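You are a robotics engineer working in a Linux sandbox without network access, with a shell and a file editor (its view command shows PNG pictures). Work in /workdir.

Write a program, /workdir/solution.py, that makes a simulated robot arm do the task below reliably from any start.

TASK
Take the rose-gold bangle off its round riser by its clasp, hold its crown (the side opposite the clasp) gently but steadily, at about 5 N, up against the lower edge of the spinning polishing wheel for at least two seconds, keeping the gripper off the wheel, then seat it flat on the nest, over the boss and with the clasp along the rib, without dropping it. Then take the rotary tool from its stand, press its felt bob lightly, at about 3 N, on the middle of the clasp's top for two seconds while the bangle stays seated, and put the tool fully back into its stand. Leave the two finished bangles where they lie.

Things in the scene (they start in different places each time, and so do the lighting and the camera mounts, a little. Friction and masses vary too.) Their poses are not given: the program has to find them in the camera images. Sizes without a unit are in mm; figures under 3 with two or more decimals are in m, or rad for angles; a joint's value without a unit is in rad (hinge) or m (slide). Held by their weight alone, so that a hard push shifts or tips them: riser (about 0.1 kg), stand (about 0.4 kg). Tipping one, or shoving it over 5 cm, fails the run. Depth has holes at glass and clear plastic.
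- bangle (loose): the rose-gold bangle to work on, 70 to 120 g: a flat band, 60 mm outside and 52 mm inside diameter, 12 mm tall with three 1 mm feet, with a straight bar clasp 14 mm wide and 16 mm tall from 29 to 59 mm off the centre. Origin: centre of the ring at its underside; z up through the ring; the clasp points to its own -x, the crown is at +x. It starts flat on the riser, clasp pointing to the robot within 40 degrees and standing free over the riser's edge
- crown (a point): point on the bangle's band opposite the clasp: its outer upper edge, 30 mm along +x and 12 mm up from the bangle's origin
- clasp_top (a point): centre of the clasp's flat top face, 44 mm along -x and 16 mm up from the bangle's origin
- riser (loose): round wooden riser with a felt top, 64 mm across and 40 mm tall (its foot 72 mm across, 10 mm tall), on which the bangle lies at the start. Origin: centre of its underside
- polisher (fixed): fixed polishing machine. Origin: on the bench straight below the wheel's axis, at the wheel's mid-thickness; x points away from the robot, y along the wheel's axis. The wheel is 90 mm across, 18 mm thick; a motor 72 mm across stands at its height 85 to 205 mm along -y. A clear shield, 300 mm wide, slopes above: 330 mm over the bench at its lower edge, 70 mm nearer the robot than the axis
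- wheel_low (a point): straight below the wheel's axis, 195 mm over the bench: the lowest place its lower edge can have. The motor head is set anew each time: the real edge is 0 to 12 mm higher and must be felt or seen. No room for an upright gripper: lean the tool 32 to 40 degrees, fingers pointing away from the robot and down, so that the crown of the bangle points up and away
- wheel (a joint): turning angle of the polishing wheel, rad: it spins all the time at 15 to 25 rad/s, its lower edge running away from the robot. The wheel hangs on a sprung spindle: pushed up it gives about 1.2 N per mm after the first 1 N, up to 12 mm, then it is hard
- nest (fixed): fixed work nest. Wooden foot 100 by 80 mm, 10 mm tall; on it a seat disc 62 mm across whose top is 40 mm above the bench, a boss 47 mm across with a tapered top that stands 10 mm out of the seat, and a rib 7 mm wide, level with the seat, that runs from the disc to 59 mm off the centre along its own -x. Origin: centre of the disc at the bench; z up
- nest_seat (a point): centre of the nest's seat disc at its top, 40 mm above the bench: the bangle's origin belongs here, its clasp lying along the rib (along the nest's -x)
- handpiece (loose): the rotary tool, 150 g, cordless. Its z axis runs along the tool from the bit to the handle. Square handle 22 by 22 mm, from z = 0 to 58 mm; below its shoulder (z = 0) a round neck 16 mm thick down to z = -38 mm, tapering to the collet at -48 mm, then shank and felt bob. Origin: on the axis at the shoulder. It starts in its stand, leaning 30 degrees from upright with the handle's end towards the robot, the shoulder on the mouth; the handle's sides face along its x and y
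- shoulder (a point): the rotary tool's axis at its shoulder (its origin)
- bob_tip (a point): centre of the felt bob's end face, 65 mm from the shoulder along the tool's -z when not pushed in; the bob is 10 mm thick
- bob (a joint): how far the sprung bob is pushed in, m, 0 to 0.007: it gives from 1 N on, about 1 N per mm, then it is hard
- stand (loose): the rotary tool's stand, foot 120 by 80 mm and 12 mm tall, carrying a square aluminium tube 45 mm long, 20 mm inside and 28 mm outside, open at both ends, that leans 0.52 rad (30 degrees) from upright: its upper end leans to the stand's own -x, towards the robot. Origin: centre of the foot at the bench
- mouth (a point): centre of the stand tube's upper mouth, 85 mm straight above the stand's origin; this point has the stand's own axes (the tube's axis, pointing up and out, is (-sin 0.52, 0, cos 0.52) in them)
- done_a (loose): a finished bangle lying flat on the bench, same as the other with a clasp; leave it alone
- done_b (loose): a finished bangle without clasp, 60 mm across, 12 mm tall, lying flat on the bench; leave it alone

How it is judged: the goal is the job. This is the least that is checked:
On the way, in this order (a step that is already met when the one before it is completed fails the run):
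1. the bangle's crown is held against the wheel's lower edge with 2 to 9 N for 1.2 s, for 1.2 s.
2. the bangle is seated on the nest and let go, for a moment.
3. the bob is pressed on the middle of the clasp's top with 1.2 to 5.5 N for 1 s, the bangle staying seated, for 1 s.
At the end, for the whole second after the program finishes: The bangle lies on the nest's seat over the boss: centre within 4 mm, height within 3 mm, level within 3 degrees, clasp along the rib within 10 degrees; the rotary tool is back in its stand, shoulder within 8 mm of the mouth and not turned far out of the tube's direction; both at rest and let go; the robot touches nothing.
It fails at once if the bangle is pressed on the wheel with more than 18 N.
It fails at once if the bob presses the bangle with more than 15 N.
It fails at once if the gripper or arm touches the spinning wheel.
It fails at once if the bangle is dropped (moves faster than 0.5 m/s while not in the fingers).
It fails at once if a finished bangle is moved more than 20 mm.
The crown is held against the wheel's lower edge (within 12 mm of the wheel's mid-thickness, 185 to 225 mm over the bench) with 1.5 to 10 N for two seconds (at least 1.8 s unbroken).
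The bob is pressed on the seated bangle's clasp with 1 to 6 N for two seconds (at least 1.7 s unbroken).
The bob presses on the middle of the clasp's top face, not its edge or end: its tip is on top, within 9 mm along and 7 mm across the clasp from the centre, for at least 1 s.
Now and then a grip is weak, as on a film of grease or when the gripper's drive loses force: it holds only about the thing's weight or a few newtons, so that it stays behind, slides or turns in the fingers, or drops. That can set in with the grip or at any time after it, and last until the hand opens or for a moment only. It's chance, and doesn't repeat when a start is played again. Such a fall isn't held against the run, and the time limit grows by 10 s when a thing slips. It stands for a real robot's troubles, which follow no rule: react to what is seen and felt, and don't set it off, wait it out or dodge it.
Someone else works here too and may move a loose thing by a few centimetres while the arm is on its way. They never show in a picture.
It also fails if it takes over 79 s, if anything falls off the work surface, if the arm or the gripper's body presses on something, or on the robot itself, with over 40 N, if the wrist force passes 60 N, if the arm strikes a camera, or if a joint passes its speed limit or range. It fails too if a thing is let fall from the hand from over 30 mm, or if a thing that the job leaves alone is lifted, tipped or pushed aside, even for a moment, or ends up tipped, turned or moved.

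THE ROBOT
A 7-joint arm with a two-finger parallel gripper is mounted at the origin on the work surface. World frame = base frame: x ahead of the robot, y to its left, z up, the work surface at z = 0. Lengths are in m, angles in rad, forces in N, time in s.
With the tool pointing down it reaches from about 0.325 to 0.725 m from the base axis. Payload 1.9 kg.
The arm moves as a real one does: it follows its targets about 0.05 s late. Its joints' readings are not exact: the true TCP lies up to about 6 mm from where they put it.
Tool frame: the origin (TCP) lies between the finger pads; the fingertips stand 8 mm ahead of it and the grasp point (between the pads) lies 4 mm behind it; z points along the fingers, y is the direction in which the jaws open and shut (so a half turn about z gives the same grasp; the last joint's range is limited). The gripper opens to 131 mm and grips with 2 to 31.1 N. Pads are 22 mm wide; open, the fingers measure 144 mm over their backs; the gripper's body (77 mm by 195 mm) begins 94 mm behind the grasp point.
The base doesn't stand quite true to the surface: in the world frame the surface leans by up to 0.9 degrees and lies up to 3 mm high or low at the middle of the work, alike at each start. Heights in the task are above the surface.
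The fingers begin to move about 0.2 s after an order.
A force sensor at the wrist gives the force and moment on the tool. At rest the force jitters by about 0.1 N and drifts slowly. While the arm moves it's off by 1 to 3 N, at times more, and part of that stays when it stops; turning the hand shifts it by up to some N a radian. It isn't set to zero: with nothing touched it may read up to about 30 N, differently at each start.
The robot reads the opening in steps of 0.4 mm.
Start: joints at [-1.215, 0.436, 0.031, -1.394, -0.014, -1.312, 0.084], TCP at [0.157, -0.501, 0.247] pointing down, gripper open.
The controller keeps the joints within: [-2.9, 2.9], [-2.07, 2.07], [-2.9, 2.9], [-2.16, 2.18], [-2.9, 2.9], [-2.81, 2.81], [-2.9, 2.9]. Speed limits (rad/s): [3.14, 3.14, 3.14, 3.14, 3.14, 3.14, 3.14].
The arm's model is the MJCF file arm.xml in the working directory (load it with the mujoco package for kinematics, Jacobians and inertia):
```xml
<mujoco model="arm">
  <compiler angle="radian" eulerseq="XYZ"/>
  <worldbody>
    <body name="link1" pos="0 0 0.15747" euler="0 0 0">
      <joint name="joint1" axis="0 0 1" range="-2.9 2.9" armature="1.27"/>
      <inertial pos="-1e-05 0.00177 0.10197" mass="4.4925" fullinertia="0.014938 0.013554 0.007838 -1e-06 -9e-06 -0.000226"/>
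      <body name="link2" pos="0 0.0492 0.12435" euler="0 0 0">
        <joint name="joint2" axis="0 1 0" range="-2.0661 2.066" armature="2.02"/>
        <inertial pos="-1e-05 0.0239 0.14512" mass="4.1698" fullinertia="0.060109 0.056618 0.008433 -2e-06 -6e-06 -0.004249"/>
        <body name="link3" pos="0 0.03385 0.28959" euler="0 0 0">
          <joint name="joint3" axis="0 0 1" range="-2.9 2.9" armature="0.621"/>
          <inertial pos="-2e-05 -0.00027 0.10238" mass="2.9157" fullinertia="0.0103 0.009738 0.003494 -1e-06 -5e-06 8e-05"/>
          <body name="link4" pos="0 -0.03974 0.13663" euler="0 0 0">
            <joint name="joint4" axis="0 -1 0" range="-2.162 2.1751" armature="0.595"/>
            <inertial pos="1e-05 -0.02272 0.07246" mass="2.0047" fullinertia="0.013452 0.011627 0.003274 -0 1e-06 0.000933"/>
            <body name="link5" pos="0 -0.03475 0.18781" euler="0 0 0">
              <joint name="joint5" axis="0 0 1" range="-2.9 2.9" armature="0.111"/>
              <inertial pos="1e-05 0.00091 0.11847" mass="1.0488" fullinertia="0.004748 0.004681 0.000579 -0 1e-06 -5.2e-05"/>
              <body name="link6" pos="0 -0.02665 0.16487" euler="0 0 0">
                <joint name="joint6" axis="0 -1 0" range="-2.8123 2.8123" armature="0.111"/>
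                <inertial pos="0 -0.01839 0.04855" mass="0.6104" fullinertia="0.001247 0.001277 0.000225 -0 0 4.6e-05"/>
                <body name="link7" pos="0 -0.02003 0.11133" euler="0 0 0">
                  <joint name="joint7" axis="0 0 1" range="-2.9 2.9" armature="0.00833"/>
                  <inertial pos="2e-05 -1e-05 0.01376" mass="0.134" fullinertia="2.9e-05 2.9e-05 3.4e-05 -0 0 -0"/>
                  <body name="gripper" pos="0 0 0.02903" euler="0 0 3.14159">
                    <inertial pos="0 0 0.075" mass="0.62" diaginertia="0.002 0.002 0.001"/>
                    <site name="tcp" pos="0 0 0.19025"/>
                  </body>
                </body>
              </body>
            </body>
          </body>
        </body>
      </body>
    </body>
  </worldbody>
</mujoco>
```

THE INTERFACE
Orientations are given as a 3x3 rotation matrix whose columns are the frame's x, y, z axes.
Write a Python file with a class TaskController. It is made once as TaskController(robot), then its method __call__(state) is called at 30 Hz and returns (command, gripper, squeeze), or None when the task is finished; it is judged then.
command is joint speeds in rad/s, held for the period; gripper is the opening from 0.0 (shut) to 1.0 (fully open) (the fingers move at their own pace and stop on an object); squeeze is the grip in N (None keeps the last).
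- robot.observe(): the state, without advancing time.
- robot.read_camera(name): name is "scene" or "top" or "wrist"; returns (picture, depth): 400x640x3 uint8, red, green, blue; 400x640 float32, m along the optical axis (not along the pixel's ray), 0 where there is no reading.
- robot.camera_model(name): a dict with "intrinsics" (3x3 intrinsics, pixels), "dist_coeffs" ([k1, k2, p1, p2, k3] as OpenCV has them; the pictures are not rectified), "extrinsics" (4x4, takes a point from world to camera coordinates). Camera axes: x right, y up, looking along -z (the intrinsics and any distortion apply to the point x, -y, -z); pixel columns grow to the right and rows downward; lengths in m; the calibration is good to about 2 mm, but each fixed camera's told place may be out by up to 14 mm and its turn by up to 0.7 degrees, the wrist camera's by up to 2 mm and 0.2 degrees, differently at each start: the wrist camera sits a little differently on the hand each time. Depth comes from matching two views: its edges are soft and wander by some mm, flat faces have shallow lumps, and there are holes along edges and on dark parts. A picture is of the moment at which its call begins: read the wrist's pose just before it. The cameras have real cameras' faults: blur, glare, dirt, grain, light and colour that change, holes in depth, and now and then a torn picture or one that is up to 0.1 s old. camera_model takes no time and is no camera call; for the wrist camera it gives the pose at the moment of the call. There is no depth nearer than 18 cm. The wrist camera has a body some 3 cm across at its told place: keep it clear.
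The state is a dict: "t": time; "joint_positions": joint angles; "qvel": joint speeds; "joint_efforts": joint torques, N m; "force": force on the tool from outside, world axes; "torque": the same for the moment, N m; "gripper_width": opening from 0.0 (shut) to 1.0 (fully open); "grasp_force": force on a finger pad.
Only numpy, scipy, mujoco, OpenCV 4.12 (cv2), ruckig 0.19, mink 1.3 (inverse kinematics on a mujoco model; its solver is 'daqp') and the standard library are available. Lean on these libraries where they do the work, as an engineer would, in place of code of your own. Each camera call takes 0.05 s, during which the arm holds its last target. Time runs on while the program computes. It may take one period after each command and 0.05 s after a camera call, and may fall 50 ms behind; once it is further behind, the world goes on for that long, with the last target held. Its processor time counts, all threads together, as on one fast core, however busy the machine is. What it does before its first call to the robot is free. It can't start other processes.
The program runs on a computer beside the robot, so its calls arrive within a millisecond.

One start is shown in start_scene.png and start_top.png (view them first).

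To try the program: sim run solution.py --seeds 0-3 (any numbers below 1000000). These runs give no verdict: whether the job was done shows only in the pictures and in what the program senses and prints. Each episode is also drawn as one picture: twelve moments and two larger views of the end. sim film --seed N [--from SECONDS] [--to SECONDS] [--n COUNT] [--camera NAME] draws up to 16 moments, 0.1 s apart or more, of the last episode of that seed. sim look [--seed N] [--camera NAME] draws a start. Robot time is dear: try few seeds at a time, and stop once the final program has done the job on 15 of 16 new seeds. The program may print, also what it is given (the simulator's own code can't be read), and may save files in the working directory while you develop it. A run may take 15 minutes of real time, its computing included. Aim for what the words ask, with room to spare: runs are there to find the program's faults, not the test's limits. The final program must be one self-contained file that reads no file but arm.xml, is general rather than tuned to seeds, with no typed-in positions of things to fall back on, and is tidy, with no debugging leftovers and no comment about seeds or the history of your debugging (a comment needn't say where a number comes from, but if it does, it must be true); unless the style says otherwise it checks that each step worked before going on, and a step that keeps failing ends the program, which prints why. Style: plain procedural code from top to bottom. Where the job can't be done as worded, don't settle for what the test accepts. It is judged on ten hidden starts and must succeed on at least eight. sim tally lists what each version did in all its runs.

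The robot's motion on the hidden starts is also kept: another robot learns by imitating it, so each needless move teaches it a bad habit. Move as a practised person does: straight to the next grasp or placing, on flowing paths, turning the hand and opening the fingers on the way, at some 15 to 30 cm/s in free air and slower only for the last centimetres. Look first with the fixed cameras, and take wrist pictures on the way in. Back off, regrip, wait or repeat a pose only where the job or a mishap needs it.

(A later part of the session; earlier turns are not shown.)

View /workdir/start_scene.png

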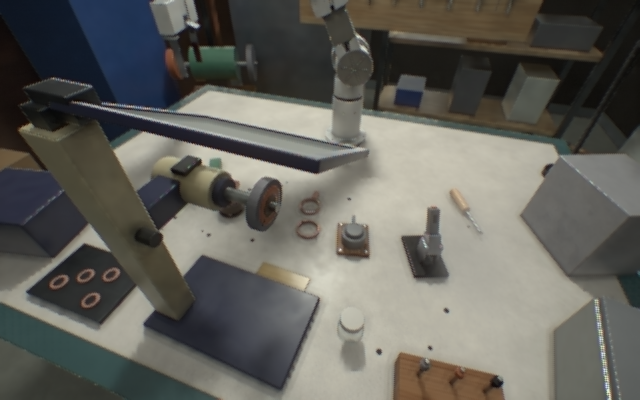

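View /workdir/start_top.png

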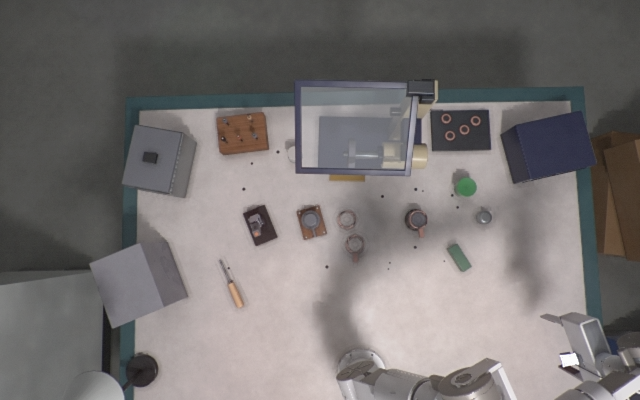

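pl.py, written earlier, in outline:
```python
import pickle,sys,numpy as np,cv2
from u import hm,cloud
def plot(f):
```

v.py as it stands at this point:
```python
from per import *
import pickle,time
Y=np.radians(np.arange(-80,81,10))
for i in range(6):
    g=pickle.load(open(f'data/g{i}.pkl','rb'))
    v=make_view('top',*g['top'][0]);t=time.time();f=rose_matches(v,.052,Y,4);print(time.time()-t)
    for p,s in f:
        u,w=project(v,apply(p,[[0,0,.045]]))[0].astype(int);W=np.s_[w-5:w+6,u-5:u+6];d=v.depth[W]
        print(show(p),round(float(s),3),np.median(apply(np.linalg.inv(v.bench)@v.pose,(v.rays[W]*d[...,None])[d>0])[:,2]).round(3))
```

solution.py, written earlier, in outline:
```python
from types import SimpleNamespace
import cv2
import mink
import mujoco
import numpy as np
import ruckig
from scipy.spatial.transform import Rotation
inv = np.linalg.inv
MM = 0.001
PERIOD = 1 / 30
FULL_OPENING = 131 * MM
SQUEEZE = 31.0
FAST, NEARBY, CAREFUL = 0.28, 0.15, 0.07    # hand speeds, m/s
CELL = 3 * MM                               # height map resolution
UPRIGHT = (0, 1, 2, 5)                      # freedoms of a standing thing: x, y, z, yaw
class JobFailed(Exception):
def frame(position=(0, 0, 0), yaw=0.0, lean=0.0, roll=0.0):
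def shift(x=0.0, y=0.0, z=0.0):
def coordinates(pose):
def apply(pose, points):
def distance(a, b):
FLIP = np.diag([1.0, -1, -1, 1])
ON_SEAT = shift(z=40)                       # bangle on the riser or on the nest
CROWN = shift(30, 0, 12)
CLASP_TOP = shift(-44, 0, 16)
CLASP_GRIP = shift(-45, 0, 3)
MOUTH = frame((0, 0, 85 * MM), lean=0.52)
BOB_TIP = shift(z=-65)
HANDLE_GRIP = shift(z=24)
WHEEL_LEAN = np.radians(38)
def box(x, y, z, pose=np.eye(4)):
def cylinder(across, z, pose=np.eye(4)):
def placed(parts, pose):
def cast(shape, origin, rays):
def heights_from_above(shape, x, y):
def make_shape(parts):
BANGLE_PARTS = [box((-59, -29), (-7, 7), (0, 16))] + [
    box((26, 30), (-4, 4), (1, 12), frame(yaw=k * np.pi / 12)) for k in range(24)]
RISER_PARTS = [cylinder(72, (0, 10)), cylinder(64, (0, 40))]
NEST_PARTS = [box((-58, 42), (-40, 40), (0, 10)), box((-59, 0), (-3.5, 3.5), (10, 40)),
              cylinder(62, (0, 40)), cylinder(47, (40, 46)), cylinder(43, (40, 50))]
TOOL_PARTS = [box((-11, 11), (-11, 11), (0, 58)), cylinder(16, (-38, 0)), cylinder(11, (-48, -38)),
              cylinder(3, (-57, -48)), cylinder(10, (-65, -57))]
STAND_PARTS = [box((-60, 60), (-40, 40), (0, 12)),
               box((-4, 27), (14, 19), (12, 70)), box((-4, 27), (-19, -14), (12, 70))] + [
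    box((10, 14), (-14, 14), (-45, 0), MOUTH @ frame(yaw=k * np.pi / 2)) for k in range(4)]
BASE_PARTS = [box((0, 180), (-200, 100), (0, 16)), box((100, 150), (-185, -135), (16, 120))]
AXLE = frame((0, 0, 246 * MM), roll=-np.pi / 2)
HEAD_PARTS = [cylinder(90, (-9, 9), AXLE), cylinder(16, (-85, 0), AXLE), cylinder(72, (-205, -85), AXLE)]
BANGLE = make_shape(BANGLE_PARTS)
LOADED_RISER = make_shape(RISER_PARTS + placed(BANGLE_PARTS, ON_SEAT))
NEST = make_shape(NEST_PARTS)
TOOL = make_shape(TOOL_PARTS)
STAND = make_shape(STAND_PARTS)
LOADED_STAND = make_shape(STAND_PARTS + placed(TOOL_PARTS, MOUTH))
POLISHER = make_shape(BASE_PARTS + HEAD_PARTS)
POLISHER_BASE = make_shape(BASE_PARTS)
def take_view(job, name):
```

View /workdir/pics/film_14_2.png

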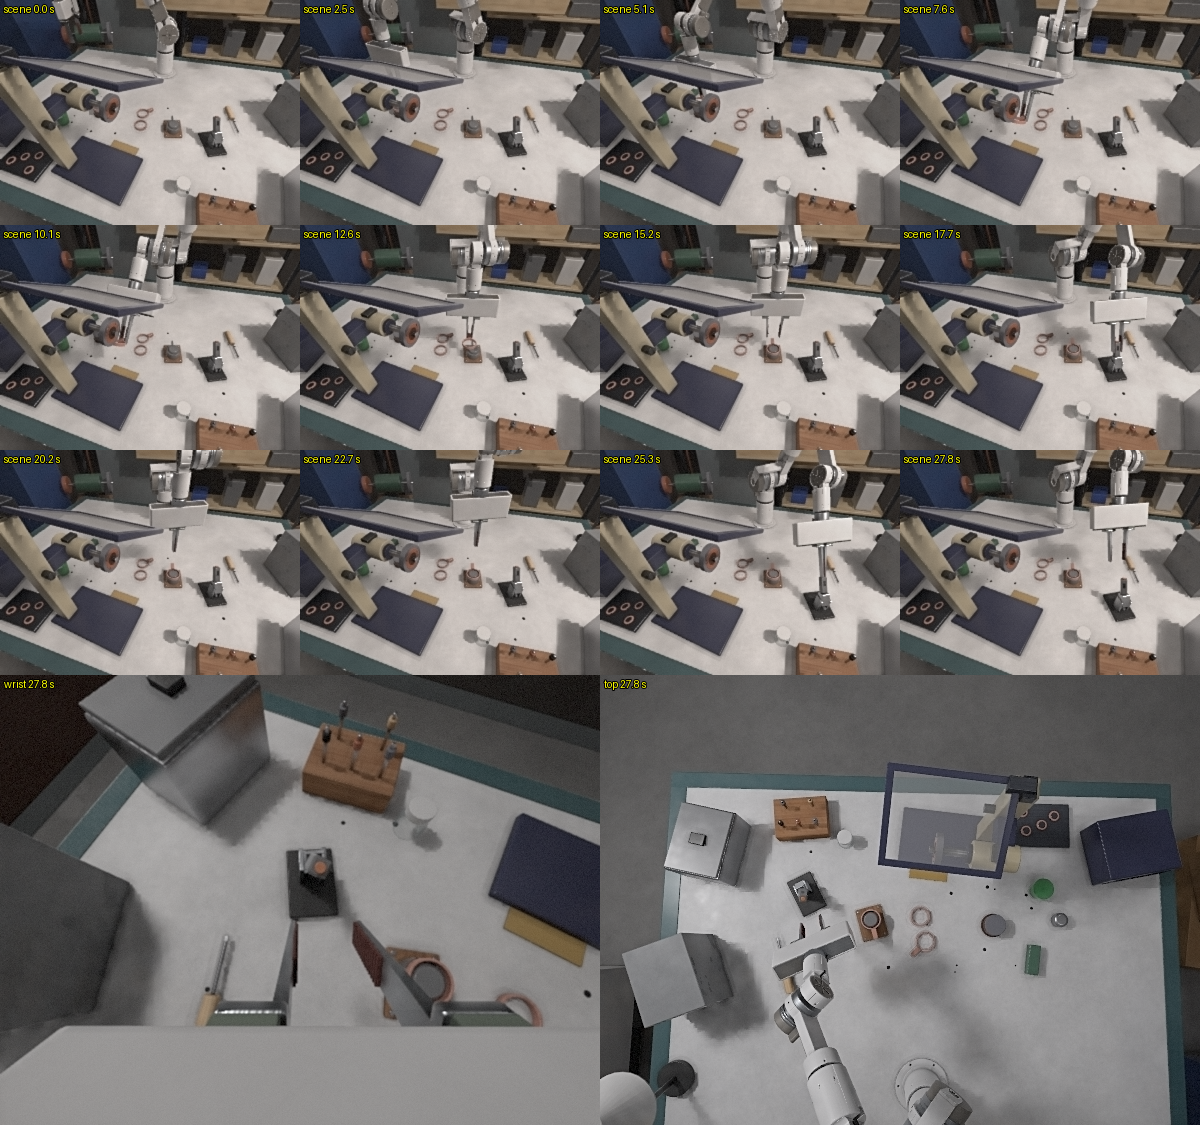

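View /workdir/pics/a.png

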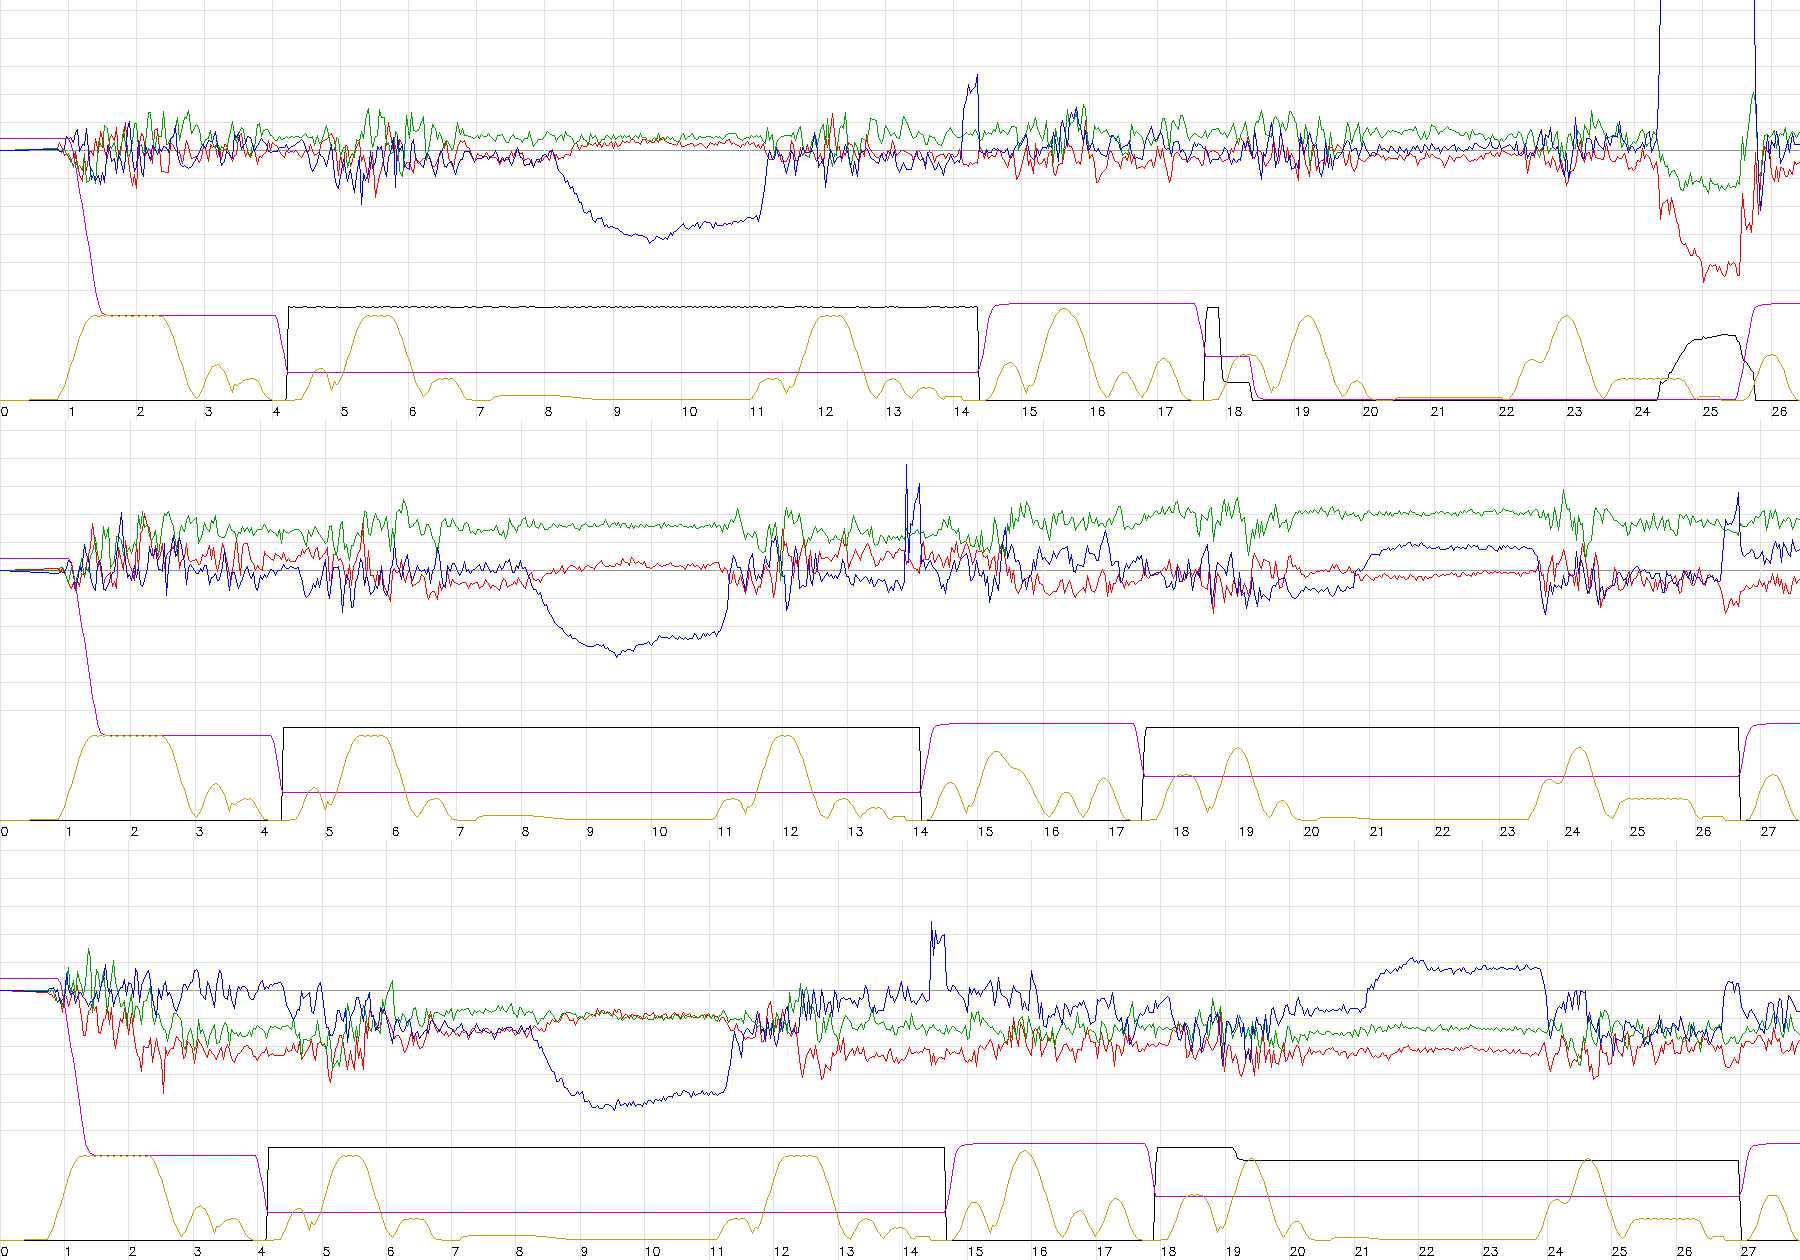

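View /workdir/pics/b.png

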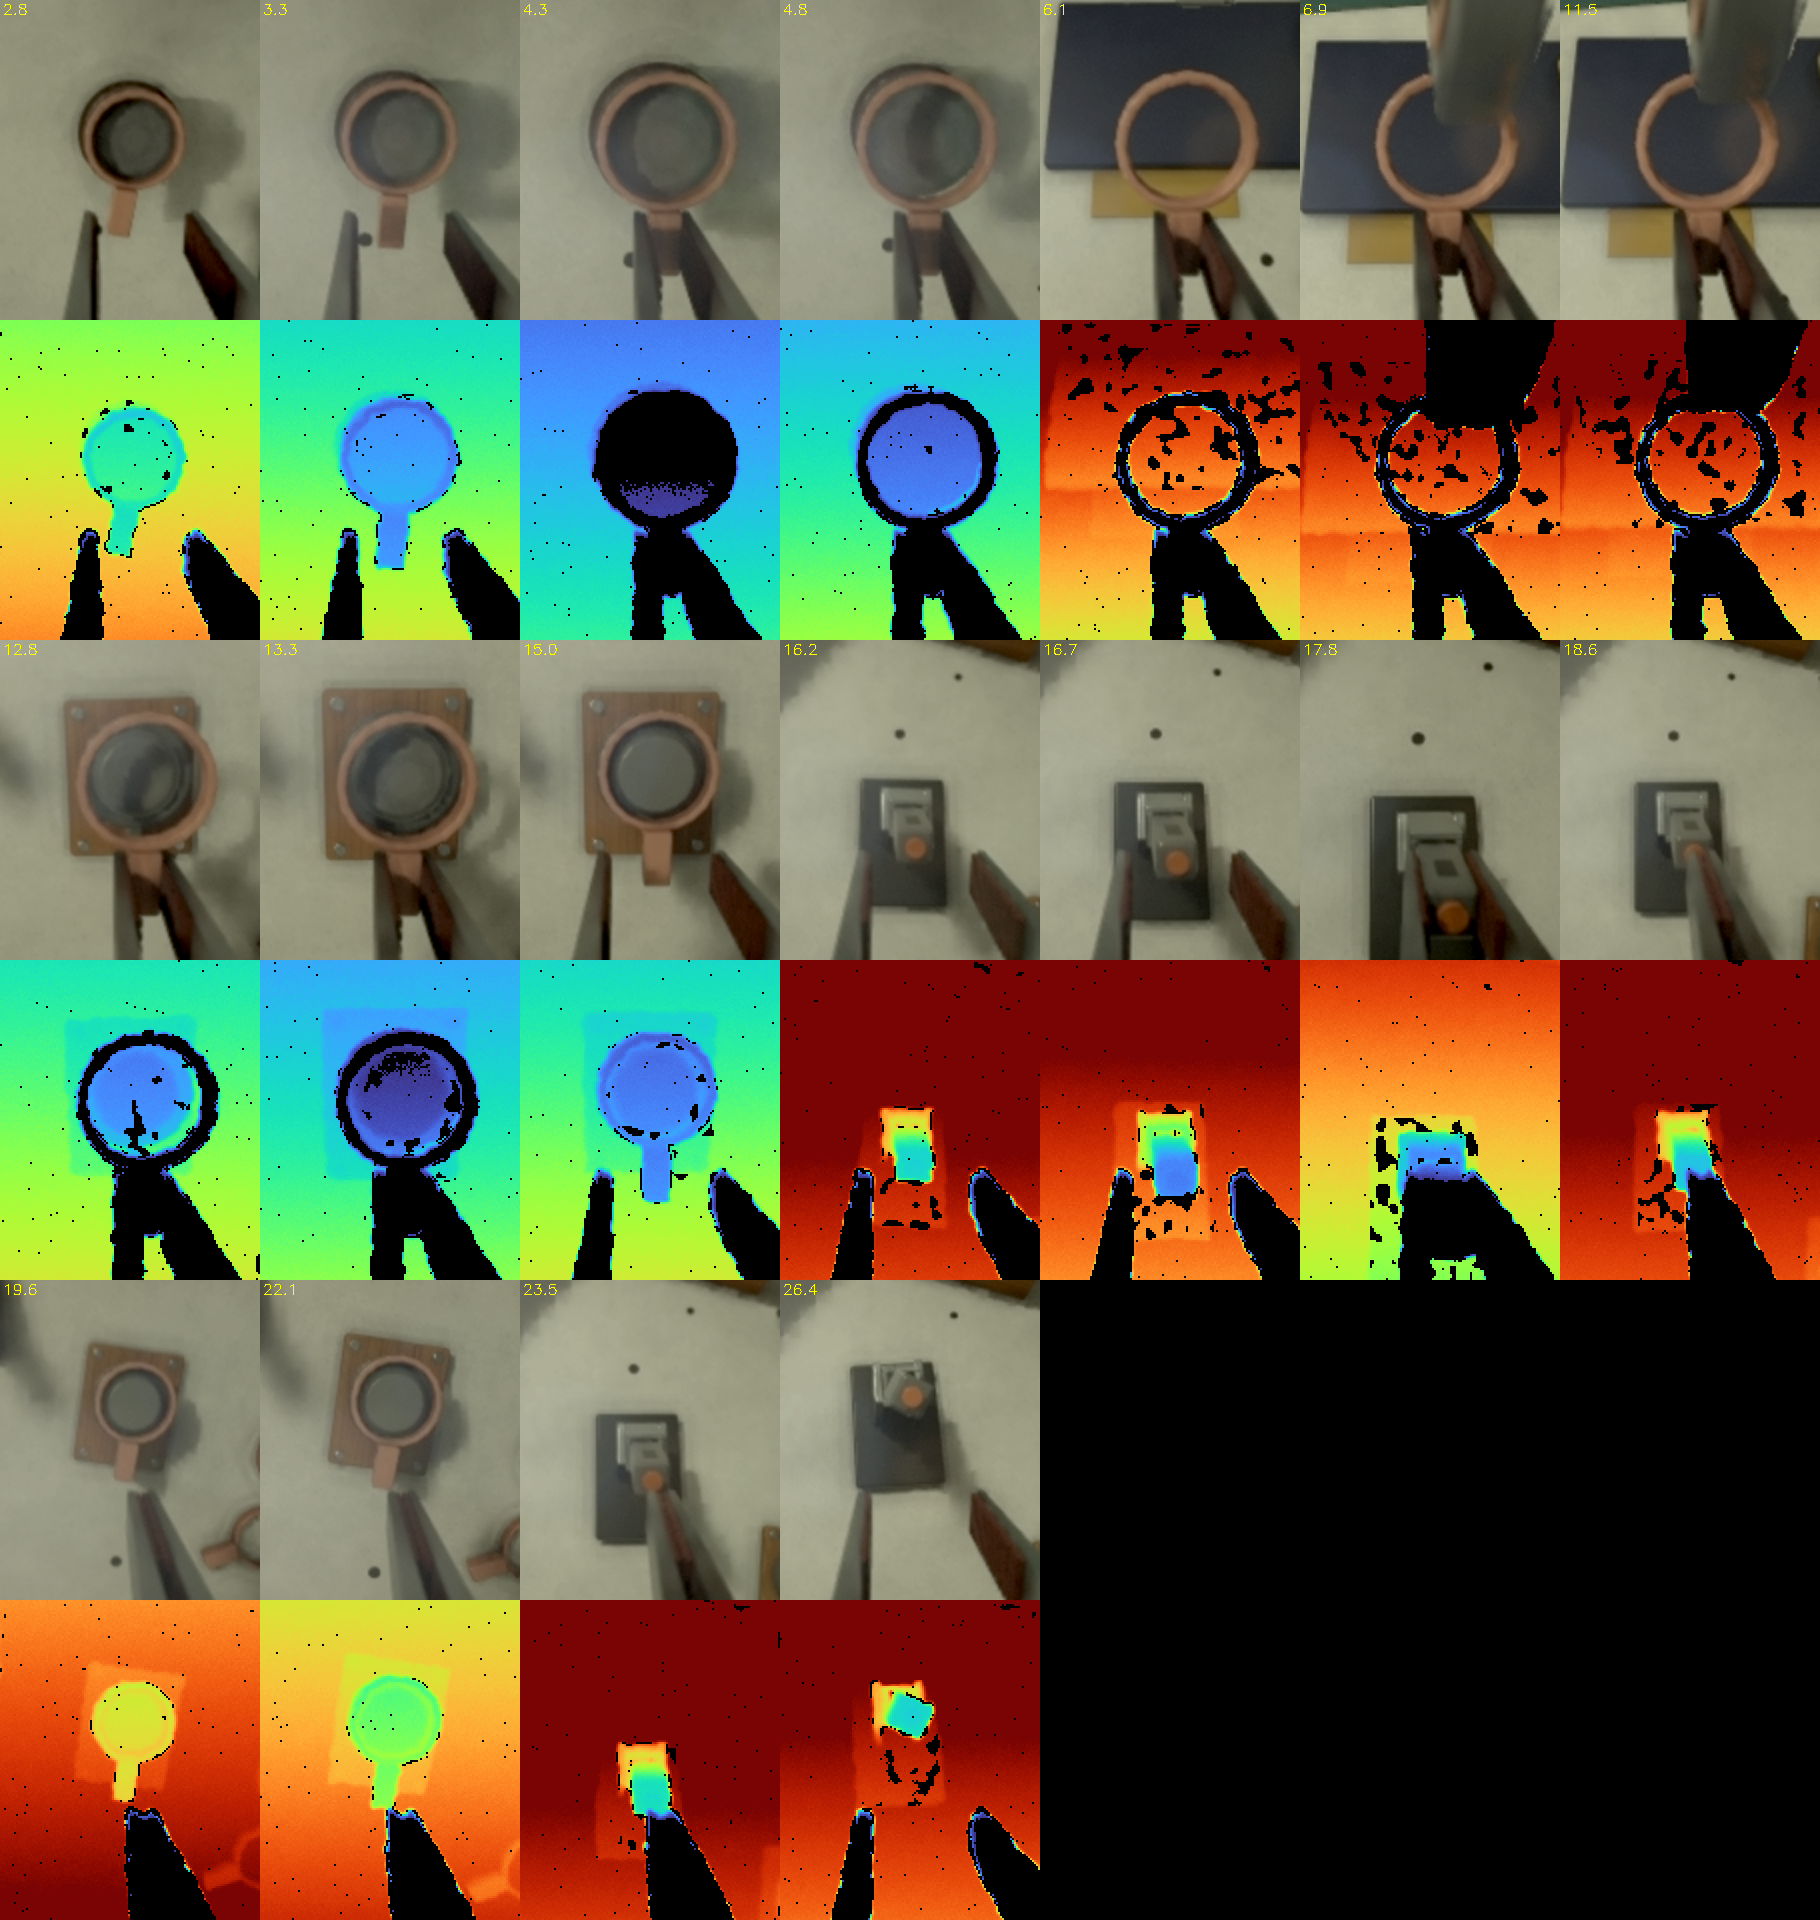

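```bash
cd /workdir; cat > v.py <<'E'
from pl import *
import solution as S
from types import SimpleNamespace as NS
np.set_printoptions(precision=3,suppress=True,linewidth=160)
o=[tiles('r3612',17.5,26)[:,:1300],tiles('r1036',17.5,26)[:,:1300]]
w=[]
for f,pol in (('r3612',(672.2,-14.7,-3.4,-6.1)),('r1036',(668.3,40.9,-4.8,6.7)),('r270',(656.8,-12.6,-3.8,-5.3))):
    log,pics,notes=pickle.load(open(f'data/{f}.pkl','rb'))
    t,name,m,im,d,hand=[p for p in pics if 5.5<p[0]<6.5][0]
    v=S.make_view(NS(rays={}),name,m,im,d,hand)
    P=S.frame(np.array(pol[:3])/1000,np.radians(pol[3]),-.012,-.01);c=S.inv(P)@v.pose
    hit=S.cast(S.POLISHER,c[:3,3],v.rays@c[:3,:3].T)>0
    a=(255*(im[...,::-1]/255.)**.6).astype(np.uint8);cv2.drawContours(a,cv2.findContours(hit.astype(np.uint8),cv2.RETR_LIST,1)[0],-1,(0,255,0))
    w.append(cv2.resize(a[:320,250:510],(520,640)))
    if f=='r270':
        for l in log:
            if 17.6<l[0]['t']<18.5:print(round(l[0]['t'],2),l[0]['force'],round(l[0]['grasp_force'],1),round(l[0]['gripper_width']*131,1),l[2][2].round(4))
cv2.imwrite('pics/b.png',np.vstack(o));cv2.imwrite('pics/a.png',np.hstack(w))
E
python v.py
```

View /workdir/pics/a.png

View /workdir/pics/b.png

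```text
17.61 [-0.883 -1.538 -9.488] 0.0 40.6 0.1008
17.64 [-1.41  -1.668 -9.663] 0.0 34.9 0.1008
17.68 [-1.271 -1.501 -9.846] 0.0 28.0 0.1008
17.71 [-0.019 -1.119 -9.967] 25.9 21.9 0.1008
17.74 [ -0.636  -1.703 -10.103] 30.9 21.9 0.1008
17.77 [ -0.347  -1.307 -10.951] 30.9 21.9 0.1008
17.81 [ -0.336  -1.083 -10.677] 30.9 21.9 0.1008
17.89 [ -0.537  -1.025 -10.646] 30.9 21.9 0.101
17.93 [ -0.858  -1.38  -10.39 ] 17.4 21.9 0.1014
17.96 [ -1.085  -1.415 -10.216] 7.6 21.9 0.1022
17.99 [-1.048 -1.288 -9.774] 6.1 21.9 0.1035
18.02 [ -0.948  -1.625 -10.01 ] 5.8 21.9 0.1055
18.06 [ -0.709  -1.362 -10.562] 5.8 21.9 0.1081
18.09 [ -0.16   -1.023 -10.993] 5.7 21.9 0.1113
18.12 [ -0.419  -0.634 -10.56 ] 5.7 21.9 0.1151
18.16 [  0.298  -1.567 -10.863] 5.7 21.9 0.1191
18.19 [  0.557  -2.154 -10.633] 5.7 21.9 0.1234
18.23 [  0.638  -1.513 -10.731] 5.7 21.9 0.1278
18.26 [ 0.319 -1.002 -9.402] 5.7 21.9 0.1321
18.29 [-0.312 -0.496 -9.795] 5.7 21.9 0.1365
18.32 [ 0.59  -1.331 -9.38 ] 5.7 21.9 0.1409
18.36 [-0.288 -1.933 -9.631] 5.4 21.2 0.1453
18.39 [ -0.806  -3.106 -10.618] 0.0 11.5 0.1497
18.43 [-0.893 -0.954 -8.571] 0.0 5.8 0.154
18.46 [-0.437 -0.459 -9.356] 0.0 2.9 0.1582
18.49 [ -0.281  -0.562 -10.747] 0.0 1.4 0.1622
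```

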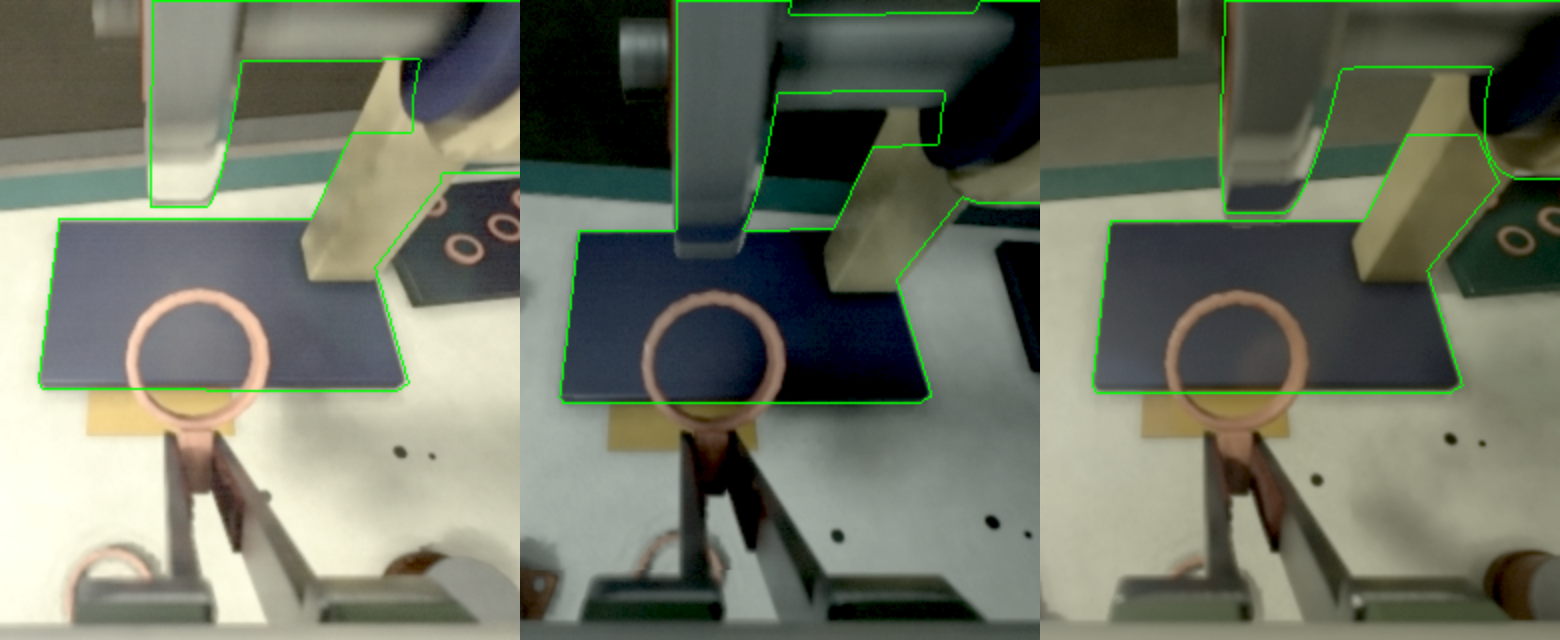

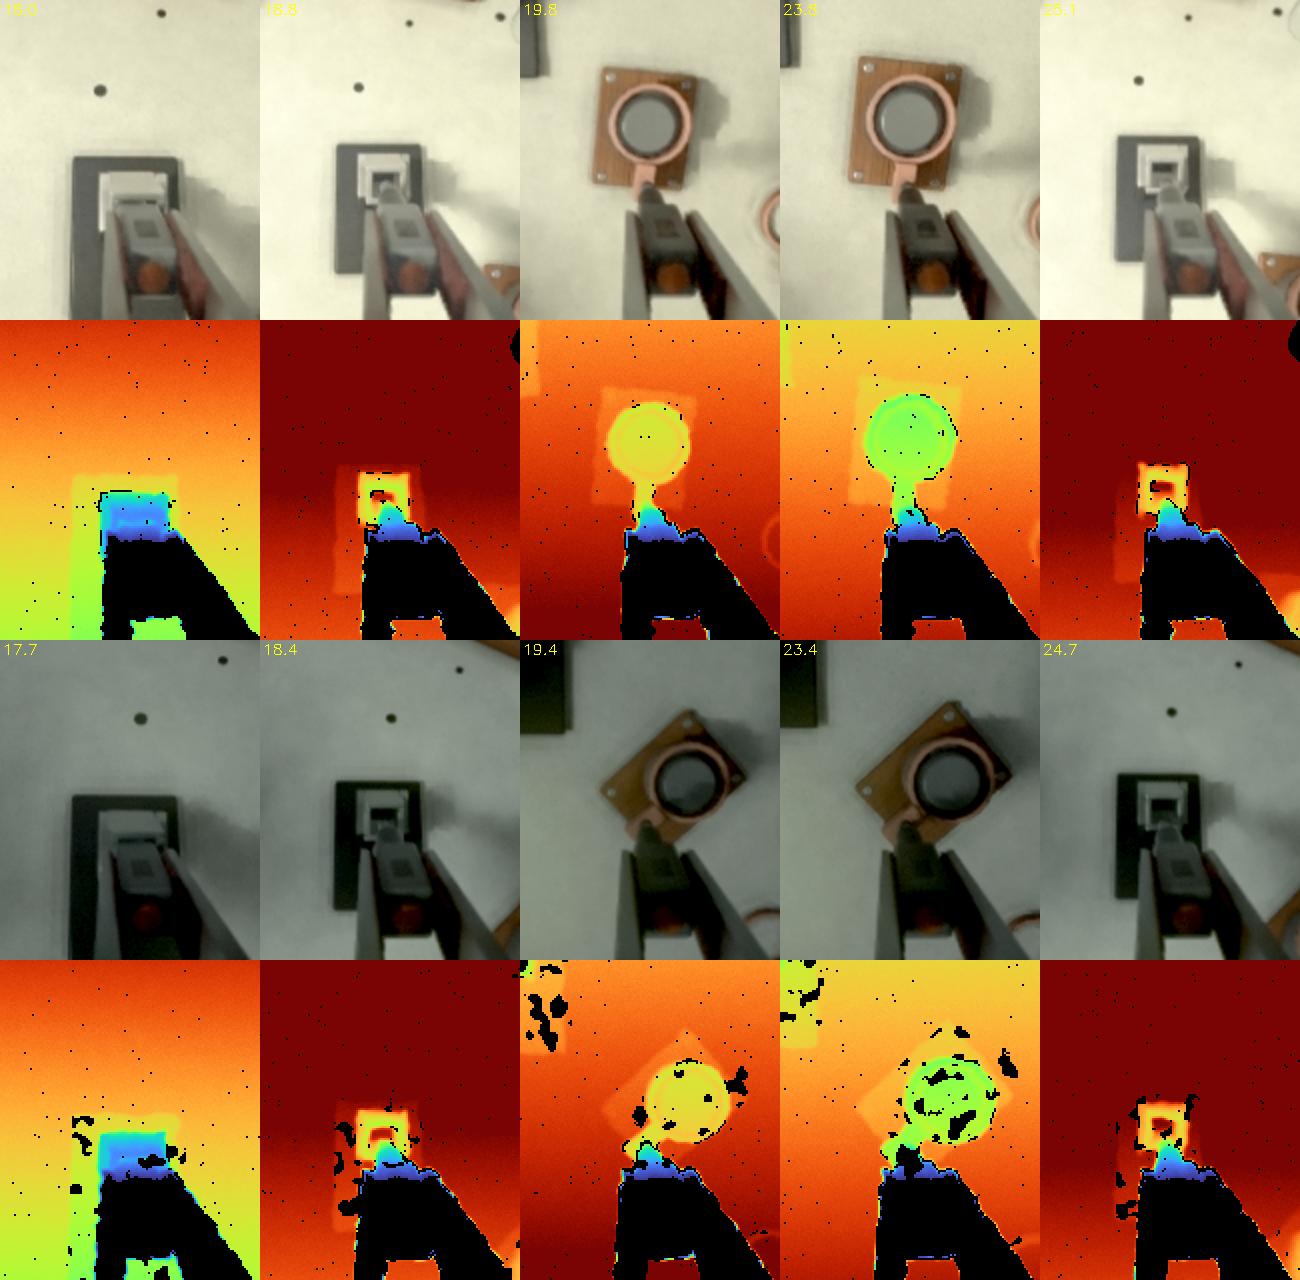

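```bash
cd /workdir; cat > v.py <<'E'
import pickle,time,numpy as np,cv2
from solution import *
from types import SimpleNamespace as NS
np.set_printoptions(precision=2,suppress=True,linewidth=160)
def sh(p):c=coordinates(p);return np.r_[c[:3]*1000,np.degrees(c[3:])]
for f,st in (('r3612',(501,330,19)),('r1036',(494,325,35)),('r270',(508,335,25))):
    log,pics,notes=pickle.load(open(f'data/{f}.pkl','rb'))
    for t,name,m,im,d,hand in pics:
        if not(15.9<t<17.2 or t>24.5):continue
        v=make_view(NS(rays={}),name,m,im,d,hand)
        s,fit=locate(v,LOADED_STAND,frame((st[0]/1e3,st[1]/1e3,0),np.radians(st[2])))
        s2,fit2=refine(v,STAND,s)
        tl,f3=refine(v,TOOL,s@MOUTH,(0,1,2,4));tl2,f4=refine(v,TOOL,s@MOUTH,(0,1,2))
        print(f,round(t,1),round(fit,2),sh(inv(s)@s2)[:4],round(fit2,2),sh(inv(s2@MOUTH)@tl),round(f3,2),sh(inv(s2@MOUTH)@tl2)[:3],round(f4,2))
o=[]
for f in('r3612','r1036','r270'):
  log,pics,notes=pickle.load(open(f'data/{f}.pkl','rb'));r=[]
  for t,name,m,im,d,hand in [pics[i] for i in (5,6,9,10,15,16)]:
    R=redness(im);R=R-np.median(R[100:300:4,100:540:4]);s=np.s_[110:270,285:395]
    r.append(cv2.resize(cv2.applyColorMap(np.clip(R[s]*400+50,0,255).astype(np.uint8),cv2.COLORMAP_TURBO),None,fx=2.7,fy=2.7,interpolation=0))
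  o.append(np.hstack(r))
cv2.imwrite('pics/a.png',np.vstack(o))
E
python v.py
```

View /workdir/pics/a.png

```text
r3612 16.4 0.96 [ 1.03  0.2   0.19 -0.59] 0.78 [ 3.83 -0.22 -0.21  0.48  6.71  0.29] 0.74 [-1.55 -0.28  0.27] 0.81
r3612 16.9 0.92 [ 0.54  0.05  0.27 -0.26] 0.76 [ 4.66 -0.05 -0.49  0.2   8.    0.13] 0.69 [-1.81 -0.06 -0.25] 0.79
r3612 25.1 0.79 [ 0.6  -0.13  0.18  0.05] 0.88 [ 3.66  0.14 -2.21 -0.04 11.17 -0.02] 0.3 [ 5.96  2.08 -5.83] 0.32
r3612 27.9 0.93 [ 0.69 -0.13  0.28 -0.08] 0.75 [ 4.42  0.52 -0.74  0.06  7.51  0.04] 0.72 [-1.37  0.41 -0.52] 0.78
r1036 16.0 0.95 [ 0.91  0.15  0.1  -0.27] 0.75 [ 4.68 -0.01  1.24  0.22  6.92  0.13] 0.77 [-0.97 -0.04  1.35] 0.81
r1036 16.5 0.96 [ 0.57  0.16  0.09 -0.17] 0.76 [ 4.74 -0.15  0.26  0.14  7.19  0.08] 0.69 [-0.9  -0.28  0.74] 0.79
r1036 24.7 0.78 [ 0.17 -0.06  0.21 -0.12] 0.89 [  3.29  -1.05 -11.39   0.09  11.83   0.06] 0.32 [  4.95   1.25 -12.54] 0.31
r1036 27.6 0.95 [ 0.22 -0.6   0.21  0.79] 0.74 [ 4.59  1.15 -0.18 -0.64  6.65 -0.39] 0.72 [-0.66  1.25 -0.03] 0.78
r270 16.2 0.97 [ 0.53  0.1   0.23 -0.23] 0.77 [ 4.48 -0.28 -0.74  0.18  7.08  0.11] 0.76 [-0.85 -0.24 -0.21] 0.81
r270 16.7 0.93 [ 0.57  0.14  0.2  -0.74] 0.71 [ 3.99 -0.27  0.47  0.6   7.31  0.37] 0.75 [-1.39 -0.4   0.27] 0.79
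r270 26.4 0.93 [ 0.53 -0.13  0.07 -0.5 ] 0.83 [ 3.2  -0.1   0.68  0.41  6.39  0.25] 0.73 [-0.53 -0.01  0.94] 0.66
```

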